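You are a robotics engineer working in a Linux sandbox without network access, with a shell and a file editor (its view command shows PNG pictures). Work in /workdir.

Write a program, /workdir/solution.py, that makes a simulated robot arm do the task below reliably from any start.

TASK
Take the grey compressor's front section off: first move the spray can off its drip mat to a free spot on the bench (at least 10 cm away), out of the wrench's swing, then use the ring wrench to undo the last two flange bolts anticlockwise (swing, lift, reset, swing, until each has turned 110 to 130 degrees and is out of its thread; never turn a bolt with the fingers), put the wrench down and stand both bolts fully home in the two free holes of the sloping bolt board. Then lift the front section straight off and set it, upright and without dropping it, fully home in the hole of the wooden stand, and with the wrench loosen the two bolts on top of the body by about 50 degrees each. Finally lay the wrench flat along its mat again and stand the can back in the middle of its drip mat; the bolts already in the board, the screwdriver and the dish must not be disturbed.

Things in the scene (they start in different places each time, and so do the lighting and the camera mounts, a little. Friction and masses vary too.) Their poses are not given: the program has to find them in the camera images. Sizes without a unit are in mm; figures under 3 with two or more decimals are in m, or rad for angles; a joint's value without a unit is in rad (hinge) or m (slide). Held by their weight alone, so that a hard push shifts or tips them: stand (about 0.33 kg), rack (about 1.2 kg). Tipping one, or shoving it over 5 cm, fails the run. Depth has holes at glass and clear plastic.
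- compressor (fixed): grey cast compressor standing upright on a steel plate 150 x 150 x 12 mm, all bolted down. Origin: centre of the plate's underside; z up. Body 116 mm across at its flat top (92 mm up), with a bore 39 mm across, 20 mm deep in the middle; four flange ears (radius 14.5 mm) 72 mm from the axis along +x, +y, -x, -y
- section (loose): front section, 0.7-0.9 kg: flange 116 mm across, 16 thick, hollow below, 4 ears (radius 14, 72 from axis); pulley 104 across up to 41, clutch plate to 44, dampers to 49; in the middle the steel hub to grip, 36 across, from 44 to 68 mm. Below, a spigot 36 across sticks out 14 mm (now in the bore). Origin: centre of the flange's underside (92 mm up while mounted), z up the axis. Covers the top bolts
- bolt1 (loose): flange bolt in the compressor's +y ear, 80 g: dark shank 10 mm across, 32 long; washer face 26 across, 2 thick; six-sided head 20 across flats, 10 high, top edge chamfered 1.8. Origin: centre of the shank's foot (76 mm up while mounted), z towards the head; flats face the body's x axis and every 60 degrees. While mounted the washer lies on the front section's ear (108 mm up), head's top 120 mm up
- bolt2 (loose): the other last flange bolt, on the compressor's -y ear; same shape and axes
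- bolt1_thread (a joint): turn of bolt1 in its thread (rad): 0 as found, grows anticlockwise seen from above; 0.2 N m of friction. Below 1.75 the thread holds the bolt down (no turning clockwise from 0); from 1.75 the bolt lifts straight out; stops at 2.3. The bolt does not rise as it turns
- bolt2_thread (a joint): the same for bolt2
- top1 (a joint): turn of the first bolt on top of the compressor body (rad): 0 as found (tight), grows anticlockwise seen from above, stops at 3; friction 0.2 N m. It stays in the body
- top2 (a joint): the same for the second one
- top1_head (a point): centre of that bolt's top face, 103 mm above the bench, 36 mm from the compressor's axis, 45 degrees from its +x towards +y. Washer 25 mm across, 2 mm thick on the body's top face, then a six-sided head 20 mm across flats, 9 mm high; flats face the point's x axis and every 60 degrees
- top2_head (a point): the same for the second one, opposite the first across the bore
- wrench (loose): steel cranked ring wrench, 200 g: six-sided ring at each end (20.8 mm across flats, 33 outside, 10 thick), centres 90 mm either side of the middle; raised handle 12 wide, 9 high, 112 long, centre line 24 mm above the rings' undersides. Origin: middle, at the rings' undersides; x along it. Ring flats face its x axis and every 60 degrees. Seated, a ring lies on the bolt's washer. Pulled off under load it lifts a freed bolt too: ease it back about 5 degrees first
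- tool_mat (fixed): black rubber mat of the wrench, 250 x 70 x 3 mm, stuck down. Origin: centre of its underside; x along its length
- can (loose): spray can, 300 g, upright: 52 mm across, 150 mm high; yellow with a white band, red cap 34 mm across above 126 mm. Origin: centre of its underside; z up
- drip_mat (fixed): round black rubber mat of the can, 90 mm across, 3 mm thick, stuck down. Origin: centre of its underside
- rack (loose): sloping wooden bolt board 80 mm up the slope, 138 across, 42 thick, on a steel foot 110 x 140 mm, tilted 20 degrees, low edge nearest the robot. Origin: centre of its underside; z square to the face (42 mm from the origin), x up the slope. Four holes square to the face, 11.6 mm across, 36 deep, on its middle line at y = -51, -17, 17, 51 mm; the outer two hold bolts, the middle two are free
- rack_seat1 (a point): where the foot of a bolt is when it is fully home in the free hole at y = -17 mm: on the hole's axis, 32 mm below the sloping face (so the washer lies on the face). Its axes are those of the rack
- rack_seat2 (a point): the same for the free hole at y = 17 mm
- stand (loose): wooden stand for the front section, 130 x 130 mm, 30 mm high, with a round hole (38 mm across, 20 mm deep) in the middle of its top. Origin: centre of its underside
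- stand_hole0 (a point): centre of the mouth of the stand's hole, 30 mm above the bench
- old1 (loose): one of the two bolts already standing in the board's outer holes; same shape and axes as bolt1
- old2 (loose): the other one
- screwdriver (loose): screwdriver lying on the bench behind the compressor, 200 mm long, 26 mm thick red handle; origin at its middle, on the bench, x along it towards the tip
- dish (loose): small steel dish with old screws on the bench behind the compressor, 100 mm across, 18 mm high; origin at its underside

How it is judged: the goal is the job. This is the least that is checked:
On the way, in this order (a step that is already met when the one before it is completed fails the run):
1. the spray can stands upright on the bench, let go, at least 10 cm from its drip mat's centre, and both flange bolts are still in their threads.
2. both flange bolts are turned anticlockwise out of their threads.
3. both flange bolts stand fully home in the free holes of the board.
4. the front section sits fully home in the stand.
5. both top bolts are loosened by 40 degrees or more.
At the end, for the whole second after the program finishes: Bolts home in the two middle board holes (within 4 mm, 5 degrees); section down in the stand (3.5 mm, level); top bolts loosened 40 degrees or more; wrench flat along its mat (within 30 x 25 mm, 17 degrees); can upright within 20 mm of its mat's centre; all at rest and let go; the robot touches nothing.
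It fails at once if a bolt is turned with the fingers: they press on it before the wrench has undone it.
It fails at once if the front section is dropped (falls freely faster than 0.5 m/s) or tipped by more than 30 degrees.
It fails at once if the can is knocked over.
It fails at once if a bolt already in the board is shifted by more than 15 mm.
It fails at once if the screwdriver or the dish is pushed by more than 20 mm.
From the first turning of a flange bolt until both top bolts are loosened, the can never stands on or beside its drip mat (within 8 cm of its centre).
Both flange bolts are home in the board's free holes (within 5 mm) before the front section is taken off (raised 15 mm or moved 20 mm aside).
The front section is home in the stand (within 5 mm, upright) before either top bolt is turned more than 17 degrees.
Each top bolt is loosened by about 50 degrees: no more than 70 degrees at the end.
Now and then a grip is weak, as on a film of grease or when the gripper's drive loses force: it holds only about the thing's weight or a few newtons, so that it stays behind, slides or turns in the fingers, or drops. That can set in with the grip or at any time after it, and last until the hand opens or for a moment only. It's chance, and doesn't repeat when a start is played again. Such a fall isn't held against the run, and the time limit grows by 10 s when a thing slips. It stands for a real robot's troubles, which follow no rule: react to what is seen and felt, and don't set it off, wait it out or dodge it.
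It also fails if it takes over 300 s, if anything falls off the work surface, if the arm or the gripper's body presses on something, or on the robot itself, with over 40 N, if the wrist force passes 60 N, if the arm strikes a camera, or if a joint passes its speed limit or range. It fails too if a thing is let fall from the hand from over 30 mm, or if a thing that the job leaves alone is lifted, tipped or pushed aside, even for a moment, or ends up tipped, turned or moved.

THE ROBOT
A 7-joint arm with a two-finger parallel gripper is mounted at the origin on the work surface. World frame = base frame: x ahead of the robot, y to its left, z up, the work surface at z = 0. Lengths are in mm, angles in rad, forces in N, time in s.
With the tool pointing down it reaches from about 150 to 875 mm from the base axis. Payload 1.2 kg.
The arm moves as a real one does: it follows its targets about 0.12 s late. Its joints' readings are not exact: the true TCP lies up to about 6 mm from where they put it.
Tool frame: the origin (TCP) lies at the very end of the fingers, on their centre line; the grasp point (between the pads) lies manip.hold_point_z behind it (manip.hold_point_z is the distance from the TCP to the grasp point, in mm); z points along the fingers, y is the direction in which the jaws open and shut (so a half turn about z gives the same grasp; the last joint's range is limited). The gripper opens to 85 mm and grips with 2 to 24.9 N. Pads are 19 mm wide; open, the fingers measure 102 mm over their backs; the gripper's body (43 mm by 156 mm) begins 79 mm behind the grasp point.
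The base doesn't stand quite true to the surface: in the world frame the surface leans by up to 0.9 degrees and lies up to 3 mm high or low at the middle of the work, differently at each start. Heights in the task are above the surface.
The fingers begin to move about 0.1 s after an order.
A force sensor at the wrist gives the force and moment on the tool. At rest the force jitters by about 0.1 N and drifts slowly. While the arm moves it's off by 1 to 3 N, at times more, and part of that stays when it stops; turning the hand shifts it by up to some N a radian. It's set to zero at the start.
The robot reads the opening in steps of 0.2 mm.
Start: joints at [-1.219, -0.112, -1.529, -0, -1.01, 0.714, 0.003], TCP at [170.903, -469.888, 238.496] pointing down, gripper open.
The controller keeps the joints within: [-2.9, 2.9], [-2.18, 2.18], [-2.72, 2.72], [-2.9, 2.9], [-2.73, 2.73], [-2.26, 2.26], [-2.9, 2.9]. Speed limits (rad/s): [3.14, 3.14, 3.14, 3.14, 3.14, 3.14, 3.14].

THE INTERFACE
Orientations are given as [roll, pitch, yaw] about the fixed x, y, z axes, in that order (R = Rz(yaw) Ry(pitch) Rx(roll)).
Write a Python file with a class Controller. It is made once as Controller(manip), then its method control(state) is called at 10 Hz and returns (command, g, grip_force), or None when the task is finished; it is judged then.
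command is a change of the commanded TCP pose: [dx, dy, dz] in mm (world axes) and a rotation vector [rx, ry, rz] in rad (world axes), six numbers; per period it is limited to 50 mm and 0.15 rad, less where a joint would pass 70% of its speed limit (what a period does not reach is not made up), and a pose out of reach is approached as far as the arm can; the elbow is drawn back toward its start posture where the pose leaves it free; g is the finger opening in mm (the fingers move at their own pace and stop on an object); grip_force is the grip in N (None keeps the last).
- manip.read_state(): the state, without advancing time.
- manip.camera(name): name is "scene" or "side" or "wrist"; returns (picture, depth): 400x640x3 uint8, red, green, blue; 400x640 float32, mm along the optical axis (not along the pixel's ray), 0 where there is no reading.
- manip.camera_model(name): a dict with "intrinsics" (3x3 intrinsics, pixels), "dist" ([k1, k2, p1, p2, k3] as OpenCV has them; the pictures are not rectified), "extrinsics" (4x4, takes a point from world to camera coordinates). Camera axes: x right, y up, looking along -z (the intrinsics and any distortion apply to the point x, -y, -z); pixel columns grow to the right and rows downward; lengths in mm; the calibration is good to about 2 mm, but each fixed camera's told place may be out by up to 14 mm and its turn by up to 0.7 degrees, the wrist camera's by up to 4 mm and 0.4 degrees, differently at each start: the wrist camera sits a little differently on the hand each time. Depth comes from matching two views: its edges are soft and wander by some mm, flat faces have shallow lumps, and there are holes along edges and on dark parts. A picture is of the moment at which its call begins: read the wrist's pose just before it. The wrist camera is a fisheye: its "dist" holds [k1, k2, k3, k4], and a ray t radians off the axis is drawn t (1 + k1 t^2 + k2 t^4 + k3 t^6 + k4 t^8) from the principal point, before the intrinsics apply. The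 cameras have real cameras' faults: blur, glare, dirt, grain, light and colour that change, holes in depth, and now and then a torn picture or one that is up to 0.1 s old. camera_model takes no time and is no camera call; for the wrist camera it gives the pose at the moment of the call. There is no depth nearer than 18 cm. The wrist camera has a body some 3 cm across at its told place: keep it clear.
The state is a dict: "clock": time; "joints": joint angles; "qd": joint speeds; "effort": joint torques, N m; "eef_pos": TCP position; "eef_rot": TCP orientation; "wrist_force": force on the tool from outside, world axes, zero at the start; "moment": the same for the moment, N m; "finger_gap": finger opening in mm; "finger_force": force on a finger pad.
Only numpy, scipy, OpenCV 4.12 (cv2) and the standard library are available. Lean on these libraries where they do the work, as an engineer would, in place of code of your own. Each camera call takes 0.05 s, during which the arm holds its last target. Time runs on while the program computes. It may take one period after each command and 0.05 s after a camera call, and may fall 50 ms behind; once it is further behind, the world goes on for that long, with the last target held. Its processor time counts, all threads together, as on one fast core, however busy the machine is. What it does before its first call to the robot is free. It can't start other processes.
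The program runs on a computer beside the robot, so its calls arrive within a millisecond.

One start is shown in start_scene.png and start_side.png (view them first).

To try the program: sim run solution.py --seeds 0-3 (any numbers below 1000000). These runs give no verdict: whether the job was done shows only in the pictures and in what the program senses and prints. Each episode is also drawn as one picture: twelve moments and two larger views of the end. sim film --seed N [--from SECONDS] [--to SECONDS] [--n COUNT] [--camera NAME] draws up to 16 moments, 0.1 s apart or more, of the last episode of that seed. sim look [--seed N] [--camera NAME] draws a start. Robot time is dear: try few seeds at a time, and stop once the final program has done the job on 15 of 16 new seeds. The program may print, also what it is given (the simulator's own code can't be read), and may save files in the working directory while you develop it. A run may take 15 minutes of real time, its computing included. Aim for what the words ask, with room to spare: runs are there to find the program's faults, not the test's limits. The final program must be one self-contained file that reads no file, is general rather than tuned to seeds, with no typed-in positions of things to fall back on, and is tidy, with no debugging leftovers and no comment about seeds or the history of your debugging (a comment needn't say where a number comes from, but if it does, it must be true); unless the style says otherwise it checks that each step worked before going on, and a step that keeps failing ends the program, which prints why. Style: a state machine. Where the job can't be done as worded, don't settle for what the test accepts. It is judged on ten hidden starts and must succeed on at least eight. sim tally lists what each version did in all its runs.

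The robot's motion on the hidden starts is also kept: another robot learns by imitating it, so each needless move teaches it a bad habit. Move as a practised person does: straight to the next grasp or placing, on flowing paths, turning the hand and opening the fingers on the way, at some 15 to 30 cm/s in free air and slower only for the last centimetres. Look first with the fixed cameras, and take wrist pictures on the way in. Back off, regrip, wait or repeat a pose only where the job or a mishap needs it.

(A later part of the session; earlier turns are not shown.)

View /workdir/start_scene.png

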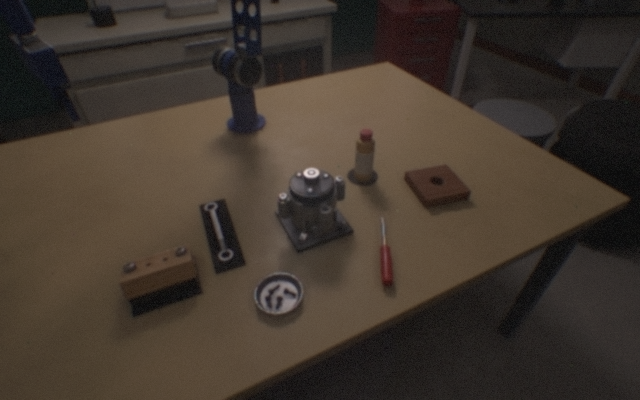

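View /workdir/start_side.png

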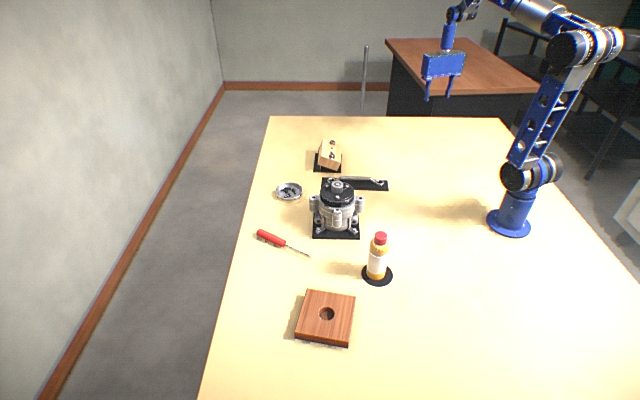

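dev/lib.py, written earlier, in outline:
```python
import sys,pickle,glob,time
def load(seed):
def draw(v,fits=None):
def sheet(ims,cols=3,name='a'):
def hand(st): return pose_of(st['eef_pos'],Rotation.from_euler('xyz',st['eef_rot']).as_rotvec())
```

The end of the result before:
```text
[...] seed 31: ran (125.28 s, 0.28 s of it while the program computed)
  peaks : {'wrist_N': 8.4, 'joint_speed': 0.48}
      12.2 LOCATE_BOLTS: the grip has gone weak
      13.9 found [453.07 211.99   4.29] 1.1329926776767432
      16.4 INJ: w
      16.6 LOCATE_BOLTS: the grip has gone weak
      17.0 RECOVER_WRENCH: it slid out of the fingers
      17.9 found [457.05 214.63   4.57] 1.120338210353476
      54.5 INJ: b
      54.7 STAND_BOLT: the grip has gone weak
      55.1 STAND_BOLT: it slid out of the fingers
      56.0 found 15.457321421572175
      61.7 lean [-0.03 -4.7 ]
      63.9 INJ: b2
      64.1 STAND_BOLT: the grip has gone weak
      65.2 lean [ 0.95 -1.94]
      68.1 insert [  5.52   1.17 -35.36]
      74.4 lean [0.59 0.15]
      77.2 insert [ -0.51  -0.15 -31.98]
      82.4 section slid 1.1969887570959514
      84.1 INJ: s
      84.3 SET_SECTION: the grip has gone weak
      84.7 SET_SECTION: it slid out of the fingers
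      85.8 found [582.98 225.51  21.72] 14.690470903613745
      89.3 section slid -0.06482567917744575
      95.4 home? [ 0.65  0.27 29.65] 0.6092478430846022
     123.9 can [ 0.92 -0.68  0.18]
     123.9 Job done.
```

```bash
cd /workdir; awk '$1>10 && $1<50' data/out30.txt | grep -v -E ' ins | tq '; cat > dev/t9.py <<'E'
from lib import *
ims=[]
for k in range(1,len(sys.argv),3):
    V,S,P=load(sys.argv[k]);a,b=map(float,sys.argv[k+1:k+3])
    ims+=[cv2.putText(cv2.resize(draw(v)[0:130,270:420],None,fx=2.5,fy=2.5,interpolation=cv2.INTER_CUBIC),'%s %.1f'%(sys.argv[k],v.t),(5,20),0,.7,(0,255,255),2) for v in V if a<=v.t<=b and v.gap<13]
sheet(ims[:10],5)
E
python3 dev/t9.py 30 15 28; python3 dev/lib.py tr 30 15.3 17.3
```

View /workdir/pics/a.png

```text
      10.4 wrench on mat [0.   1.44 0.  ] -1.9400382422657816
      12.9 INJ: w
      13.1 LOCATE_BOLTS: the grip has gone weak
      13.5 RECOVER_WRENCH: it slid out of the fingers
      14.4 found [475.81 216.42   0.32] 0.5979808412557536
      18.5 scale 1.2160037878426238
      18.5 comp [572.89   1.9   -0.15] 2.1624118850568212 [-10.57   4.66   2.11]
      19.6    ring [-86.02  -0.34  13.36] [-0.    0.57  0.27]
      20.4    ring [-86.19  -0.43  12.78] [-0.    0.19  0.32]
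      20.4 hover [0.38 0.12]
      21.9    ring [-86.69  -0.73  10.99] [ 0.   -1.01  0.58]
      21.9 seat [ 0.78 -0.4  -6.42] [ 0.94 -0.48] True
      22.5    ring [-86.2   -0.51  12.82] [-0.    0.22  0.4 ]
      22.5 hover [-1.32  0.44]
      23.5    ring [-86.5   -0.38  11.78] [ 0.   -0.48  0.32]
      23.5 seat [0.54 0.43 0.96] [-0.24  0.32] True
      24.2    ring [-86.16  -0.45  12.9 ] [-0.    0.26  0.35]
      24.2 hover [-1.15  0.08]
      25.2    ring [-86.34  -0.51  12.36] [ 0.   -0.09  0.42]
      25.2 seat [ 0.31 -0.16  0.75] [ 0.02 -0.28] True
      26.2    ring [-85.85  -0.73  13.94] [-0.    0.96  0.58]
      26.2 hover [-1.02 -0.12]
      27.3    ring [-86.51  -0.48  11.72] [ 0.   -0.52  0.41]
      27.3 seat [0.37 0.07 0.94] [0.11 0.05] True
      28.6    ring [-85.94  -0.29  13.59] [-0.    0.73  0.24]
      28.6 hover [0.35 0.11]
      29.6    ring [-86.39  -0.29  12.21] [-0.   -0.19  0.26]
      29.6 seat [0.33 0.22 0.85] [0.31 0.2 ] True
      31.2    ring [-86.13  -0.5   12.99] [-0.    0.32  0.39]
      31.2 hover [-0.38 -0.1 ]
      32.2    ring [-86.39  -0.65  12.11] [ 0.   -0.26  0.48]
      32.2 seat [-0.14 -0.24  0.69] [-0.24  0.02] True
      32.2 SEAT_RING: the ring does not go on the bolt
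      35.4 wrench down True [ 0.44 -0.53  3.05]
      36.7 found [471.69 212.75  -0.16] 0.6239459510482491
      39.2 SEAT_RING: the grip has gone weak
      41.6 found [471.57 212.72   0.02] 0.6128246904357653
      45.9    ring [-86.3   -0.57  12.67] [-0.    0.11  0.37]
      46.7    ring [-86.44  -0.68  11.98] [ 0.   -0.34  0.45]
      46.7 hover [ 0.37 -0.1 ]
      48.2    ring [-86.8   -0.81  10.58] [ 0.01 -1.27  0.51]
      48.2 seat [ 0.47 -0.18 -8.22] [ 0.46 -0.37] True
15.32 477.9 215.9  42.2 h-6.2 |e  -1.4  -0.3  15.1 |r  -0.1   0.2  -0.2 |F  -0.7  -0.4  -0.4 |M   0.01   0.00   0.00 |32.1 0.0
15.42 478.5 215.9  28.6 h-6.1 |e  -1.0  -0.2   9.8 |r  -0.1   0.1  -0.0 |F  -0.8   0.0  -0.5 |M   0.00   0.01   0.01 |32.1 0.0
15.52 479.0 216.1  20.0 h-6.0 |e  -0.6   0.0   5.6 |r  -0.0   0.1   0.0 |F  -0.6  -0.2  -0.4 |M   0.00  -0.01  -0.01 |32.1 0.0
15.62 479.4 216.2  15.4 h-6.0 |e  -0.3   0.2   2.5 |r  -0.0   0.0   0.0 |F  -0.3  -0.3  -0.2 |M  -0.00  -0.00   0.01 |32.1 0.0
15.72 479.6 216.3  13.6 h-6.0 |e  -0.1   0.3   0.7 |r   0.0  -0.0   0.0 |F  -0.2  -0.1   0.0 |M  -0.00   0.01  -0.02 |32.1 0.0
15.82 479.8 216.4  13.3 h-6.0 |e   0.1   0.4   0.4 |r   0.0  -0.0   0.0 |F  -0.1   0.1   0.1 |M  -0.00   0.01  -0.00 |24.0 0.0
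15.92 479.7 216.0  13.3 h-6.0 |e   0.1   0.0   0.4 |r  -0.0  -0.0   0.1 |F  -0.1  -1.3  -2.1 |M   0.12   0.01  -0.01 |11.8 16.6
16.02 479.7 216.0  13.2 h-6.0 |e   0.0  -0.0   0.4 |r  -0.0  -0.0   0.1 |F  -0.0  -0.2   0.3 |M  -0.03  -0.02  -0.00 |11.8 24.9
16.22 479.7 216.0  13.2 h-6.0 |e   0.0  -0.0  -0.4 |r  -0.0  -0.0   0.1 |F  -0.0  -0.3   0.1 |M  -0.02  -0.01  -0.00 |11.8 24.9
16.32 479.7 216.0  13.2 h-6.0 |e   0.0  -0.0  -1.9 |r  -0.0  -0.0   0.1 |F   0.0  -0.2   0.0 |M  -0.00  -0.01  -0.01 |11.8 24.9
16.42 479.7 215.9  13.2 h-6.0 |e  -0.0  -0.1  -5.1 |r  -0.0  -0.0   0.1 |F   0.6   0.2  -0.3 |M   0.09  -0.14  -0.01 |11.8 24.9
16.52 476.1 214.4  14.0 h-5.8 |e  -3.4  -1.9 -10.9 |r  -0.3   0.5   0.3 |F  -0.4  -0.7  -2.1 |M  -0.01  -0.01   0.00 |11.8 24.9
16.62 473.6 213.3  20.0 h-5.9 |e  -5.6  -3.1 -17.4 |r  -0.5   0.9   0.2 |F  -0.7  -0.1  -2.8 |M  -0.02   0.04  -0.01 |11.8 24.9
16.72 477.4 215.0  33.8 h-5.9 |e  -2.3  -1.2 -22.1 |r  -0.2   0.3   0.1 |F   0.3  -0.4  -3.2 |M   0.02  -0.02  -0.01 |11.8 24.9
16.82 478.8 215.6  53.3 h-6.0 |e  -1.0  -0.5 -24.7 |r  -0.1   0.1   0.1 |F  -0.1  -0.4  -1.9 |M  -0.00  -0.01  -0.00 |11.8 24.9
16.92 479.5 215.9  75.6 h-6.0 |e  -0.4  -0.1 -25.3 |r  -0.0   0.0   0.0 |F  -0.4   0.4  -2.4 |M   0.02  -0.01   0.00 |11.8 24.9
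17.02 480.3 216.2  99.1 h-6.0 |e   0.2   0.6 -24.7 |r   0.0  -0.1   0.0 |F  -0.3  -0.1  -2.7 |M   0.03   0.01  -0.01 |11.8 24.9
17.12 480.3 215.6 121.9 h-6.0 |e  -0.5   2.6 -23.3 |r   0.0  -0.1  -0.1 |F   0.0  -0.7  -2.7 |M   0.02  -0.01  -0.01 |11.8 24.9
17.22 480.6 213.6 143.1 h-5.8 |e  -2.2   7.4 -20.0 |r   0.1  -0.1  -0.1 |F  -0.7  -0.5  -2.0 |M   0.02  -0.01  -0.02 |11.8 24.9
```

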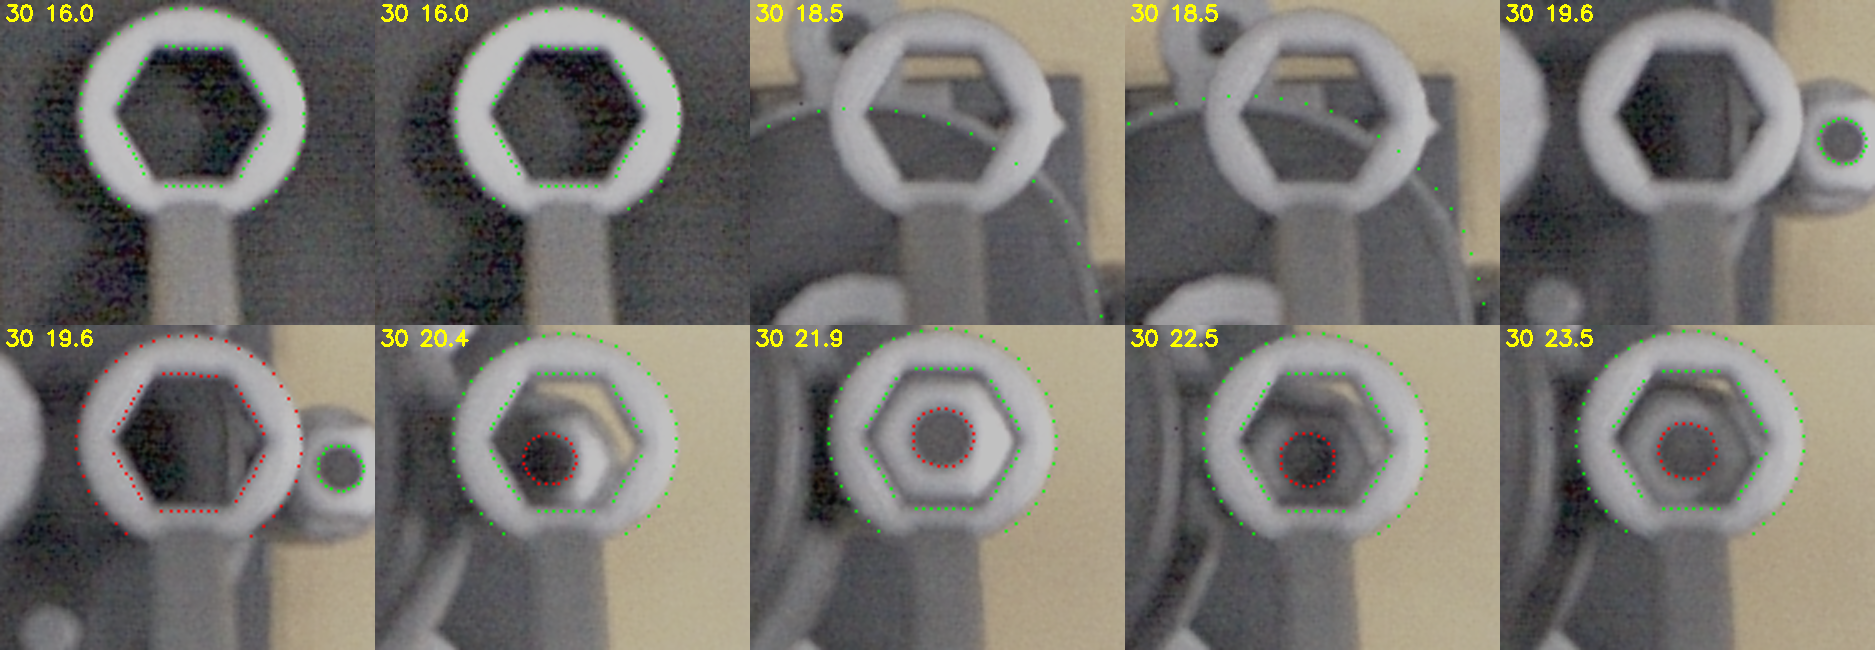

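```bash
cd /workdir; awk '$1>20.3 && $1<27.4' data/out30.txt | grep  -E ' ins |seat'; python3 dev/lib.py tr 30 21.5 23.6; grep -h -E 'seat.*True' data/out{19,21,22,27,28,29,30,31,24,25,26}.txt | sed 's/\[//;s/\]//' | awk '{printf "%.1f ",$5}'
```

```text
      20.6    ins [  0.43   1.06 -14.34] [ 0.51 -0.44  0.25] 0
      20.7    ins [  0.51   0.9  -10.69] [ 0.1  -0.13  0.66] 0
      20.8    ins [ 0.48  0.04 -6.71] [-0.2  -0.53  0.51] 0
      20.9    ins [ 0.65 -1.33 -3.57] [ 0.14 -0.92  0.64] 0
      21.0    ins [ 0.5  -1.01 -1.55] [0.02 0.11 0.6 ] 0
      21.1    ins [ 0.31 -0.66 -0.63] [ 0.24 -0.56  0.35] 0
      21.2    ins [ 0.27 -0.41  0.52] [ 0.21 -0.53  0.51] 0
      21.3    ins [ 0.14 -0.17  1.64] [ 0.37 -0.6   0.54] 0
      21.4    ins [ 0.04 -0.14  2.73] [ 0.26 -0.71  0.5 ] 0
      21.5    ins [ 0.   -0.14  3.84] [ 0.15 -0.58  0.65] 0
      21.6    ins [-0.09 -0.14  5.11] [ 0.35 -0.28  0.25] 0
      21.7    ins [-0.09 -0.15  7.06] [ 0.28 -0.43 -0.04] 0
      21.8    ins [-0.1  -0.15  7.87] [ 1.08 -0.48 -2.13] 1
      21.9 seat [ 0.78 -0.4  -6.42] [ 0.94 -0.48] True
      22.7    ins [ -0.32  -0.04 -10.3 ] [-0.27 -0.13  0.1 ] 0
      22.8    ins [-0.41 -0.06 -9.25] [ 0.15 -0.19 -0.42] 0
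      22.9    ins [-2.38 -0.42 -7.19] [-0.29 -0.1  -0.64] 0
      23.0    ins [-0.92 -0.12 -3.56] [ 0.23  0.01 -0.28] 0
      23.1    ins [-0.64  0.34 -1.26] [ 0.56  0.23 -1.22] 0
      23.2    ins [-0.62  0.16 -0.29] [ 0.74  0.19 -2.38] 1
      23.3    ins [-1.01  0.16  0.03] [ 0.65  0.11 -2.87] 2
      23.4    ins [-1.    0.11  0.02] [ 0.51  0.17 -3.06] 3
      23.5 seat [0.54 0.43 0.96] [-0.24  0.32] True
      24.4    ins [ 0.63  0.25 -9.97] [ 0.07 -0.26 -0.61] 0
      24.5    ins [  0.14   0.07 -10.11] [-0.11  0.1  -0.89] 0
      24.6    ins [-2.45 -0.81 -8.82] [-0.26  0.38 -0.49] 0
      24.7    ins [-1.32 -0.44 -5.78] [ 0.13 -0.39 -0.16] 0
      24.8    ins [-0.52 -0.14 -2.7 ] [ 0.    0.06 -0.57] 0
      24.9    ins [-0.27 -0.01 -0.86] [ 0.19  0.1  -1.82] 1
      25.0    ins [-0.36 -0.19 -0.22] [ 0.4  -0.14 -2.78] 2
      25.1    ins [-0.62 -0.24 -0.31] [ 0.36  0.01 -2.63] 3
      25.2 seat [ 0.31 -0.16  0.75] [ 0.02 -0.28] True
      26.4    ins [ 1.33 -0.53 -8.41] [-0.34  0.05 -0.34] 0
      26.5    ins [ 0.94 -0.41 -8.56] [ 0.01  0.3  -0.65] 0
      26.6    ins [-2.27 -0.46 -7.99] [-0.51  0.58 -0.45] 0
      26.7    ins [-1.53 -0.29 -5.61] [-0.27  0.11 -0.35] 0
      26.8    ins [ 0.31 -0.09 -2.48] [-0.33  0.34 -0.76] 0
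      26.9    ins [ 0.21 -0.07 -0.43] [-0.17  0.05 -0.66] 0
      27.0    ins [-0.15 -0.02  0.72] [ 0.42  0.4  -2.17] 1
      27.1    ins [-0.19 -0.02  1.31] [ 0.87  0.44 -3.1 ] 2
      27.2    ins [-0.2  -0.02  1.28] [ 0.78  0.26 -3.17] 3
      27.3 seat [0.37 0.07 0.94] [0.11 0.05] True
21.57 488.7 -73.6 125.6 h2.3 |e   0.1   0.1   2.4 |r   0.0  -0.0  -0.1 |F  -0.3  -0.0  -1.5 |M   0.00   0.03  -0.01 |11.8 24.9
21.67 488.7 -73.6 123.6 h2.3 |e   0.1   0.1   1.7 |r   0.0  -0.0  -0.2 |F  -0.3  -0.2  -1.2 |M   0.00  -0.00   0.00 |11.8 24.9
21.77 488.7 -73.6 122.8 h2.3 |e   0.1   0.0   2.0 |r  -0.0  -0.0  -0.1 |F  -1.1  -0.2   0.9 |M  -0.00   0.06   0.00 |11.8 24.9
21.87 488.7 -73.6 122.5 h2.3 |e   0.0   0.0  -0.4 |r  -0.0  -0.0  -0.1 |F  -1.7  -0.1   1.8 |M   0.01   0.08   0.01 |11.8 24.9
22.02 488.7 -73.7 122.5 h2.3 |e  -0.0   0.0  -1.5 |r  -0.0  -0.1  -0.1 |F  -1.4  -0.2   1.5 |M  -0.00   0.03   0.00 |11.8 24.9
22.12 488.7 -73.7 122.7 h2.4 |e  -0.1   0.1  -4.9 |r  -0.0  -0.3  -0.1 |F  -0.8  -0.2   0.8 |M  -0.01  -0.08  -0.01 |11.8 24.9
22.22 488.4 -73.7 125.0 h2.5 |e  -0.5   0.3  -8.6 |r   0.0  -0.5  -0.1 |F   0.3  -0.2  -1.9 |M  -0.02  -0.03  -0.00 |11.8 24.9
22.32 487.3 -73.7 130.3 h2.6 |e  -1.6   0.5  -9.2 |r   0.0  -0.3  -0.1 |F  -0.2  -0.0  -2.1 |M   0.02   0.01  -0.01 |11.8 24.9
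22.42 488.8 -74.0 137.0 h2.7 |e  -0.1   0.2  -6.1 |r   0.0  -0.4  -0.1 |F   0.0  -0.3  -2.0 |M   0.00  -0.03  -0.00 |11.8 24.9
22.52 489.2 -74.2 141.6 h2.7 |e   0.3   0.1  -2.7 |r  -0.0  -0.2  -0.0 |F  -0.5  -0.3  -2.0 |M   0.02  -0.01  -0.02 |11.8 24.9
22.67 489.2 -74.3 143.3 h2.7 |e   0.4  -0.0   3.5 |r  -0.0  -0.1  -0.0 |F   0.2  -0.4  -2.1 |M  -0.00  -0.05   0.01 |11.8 24.9
22.77 489.3 -74.3 142.4 h2.7 |e   0.4  -0.1   5.6 |r   0.0  -0.0  -0.0 |F  -0.2  -0.4  -1.6 |M   0.02   0.01  -0.00 |11.8 24.9
22.87 491.2 -74.6 139.8 h2.7 |e   2.4  -0.4   5.3 |r  -0.1  -0.3   0.0 |F   0.2  -0.3  -1.4 |M   0.01  -0.07  -0.01 |11.8 24.9
22.97 489.8 -74.4 136.5 h2.7 |e   0.9  -0.1   3.5 |r  -0.0  -0.1   0.0 |F  -0.3  -0.2  -1.7 |M   0.00  -0.00   0.01 |11.8 24.9
23.07 489.5 -74.4 134.3 h3.0 |e   0.7  -0.1   2.3 |r  -0.0  -0.1   0.3 |F  -0.6  -0.0  -0.8 |M  -0.02  -0.02  -0.01 |11.8 24.9
23.17 489.5 -74.4 133.3 h3.0 |e   0.7  -0.1   2.4 |r  -0.0  -0.1   0.2 |F  -0.8  -0.0   0.4 |M   0.02  -0.06  -0.01 |11.8 24.9
23.27 489.8 -74.5 132.8 h3.0 |e   1.1  -0.2  -0.1 |r  -0.0  -0.2   0.3 |F  -0.7  -0.1   0.9 |M   0.03  -0.10  -0.01 |11.8 24.9
23.37 489.8 -74.5 132.9 h2.9 |e   1.2  -0.2   0.2 |r  -0.0  -0.2   0.2 |F  -0.6  -0.1   1.1 |M   0.03  -0.11  -0.00 |11.8 24.9
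23.47 489.7 -74.4 132.8 h2.9 |e   1.1  -0.1  -0.0 |r  -0.0  -0.2   0.1 |F  -0.5  -0.0   0.6 |M   0.05  -0.13   0.02 |11.8 24.9
-9.5 -9.8 -9.2 -9.7 -8.7 -8.9 -9.1 -9.3 -10.1 -9.8 -8.5 -8.0 -8.4 -10.2 -10.4 -9.6 -9.8 -9.0 -9.4 -9.5 -8.3 -8.1 -6.4 1.0 0.8 0.9 0.8 0.7 -8.2 -8.8 -8.8 -8.7 -11.2 -9.8 -9.6 -10.2 -10.3 -10.3 -9.8 -8.9 -8.2 -7.9 -8.2 -7.5 -7.4 -9.9 -9.6 -9.2 -9.5 -9.0 -8.9
```

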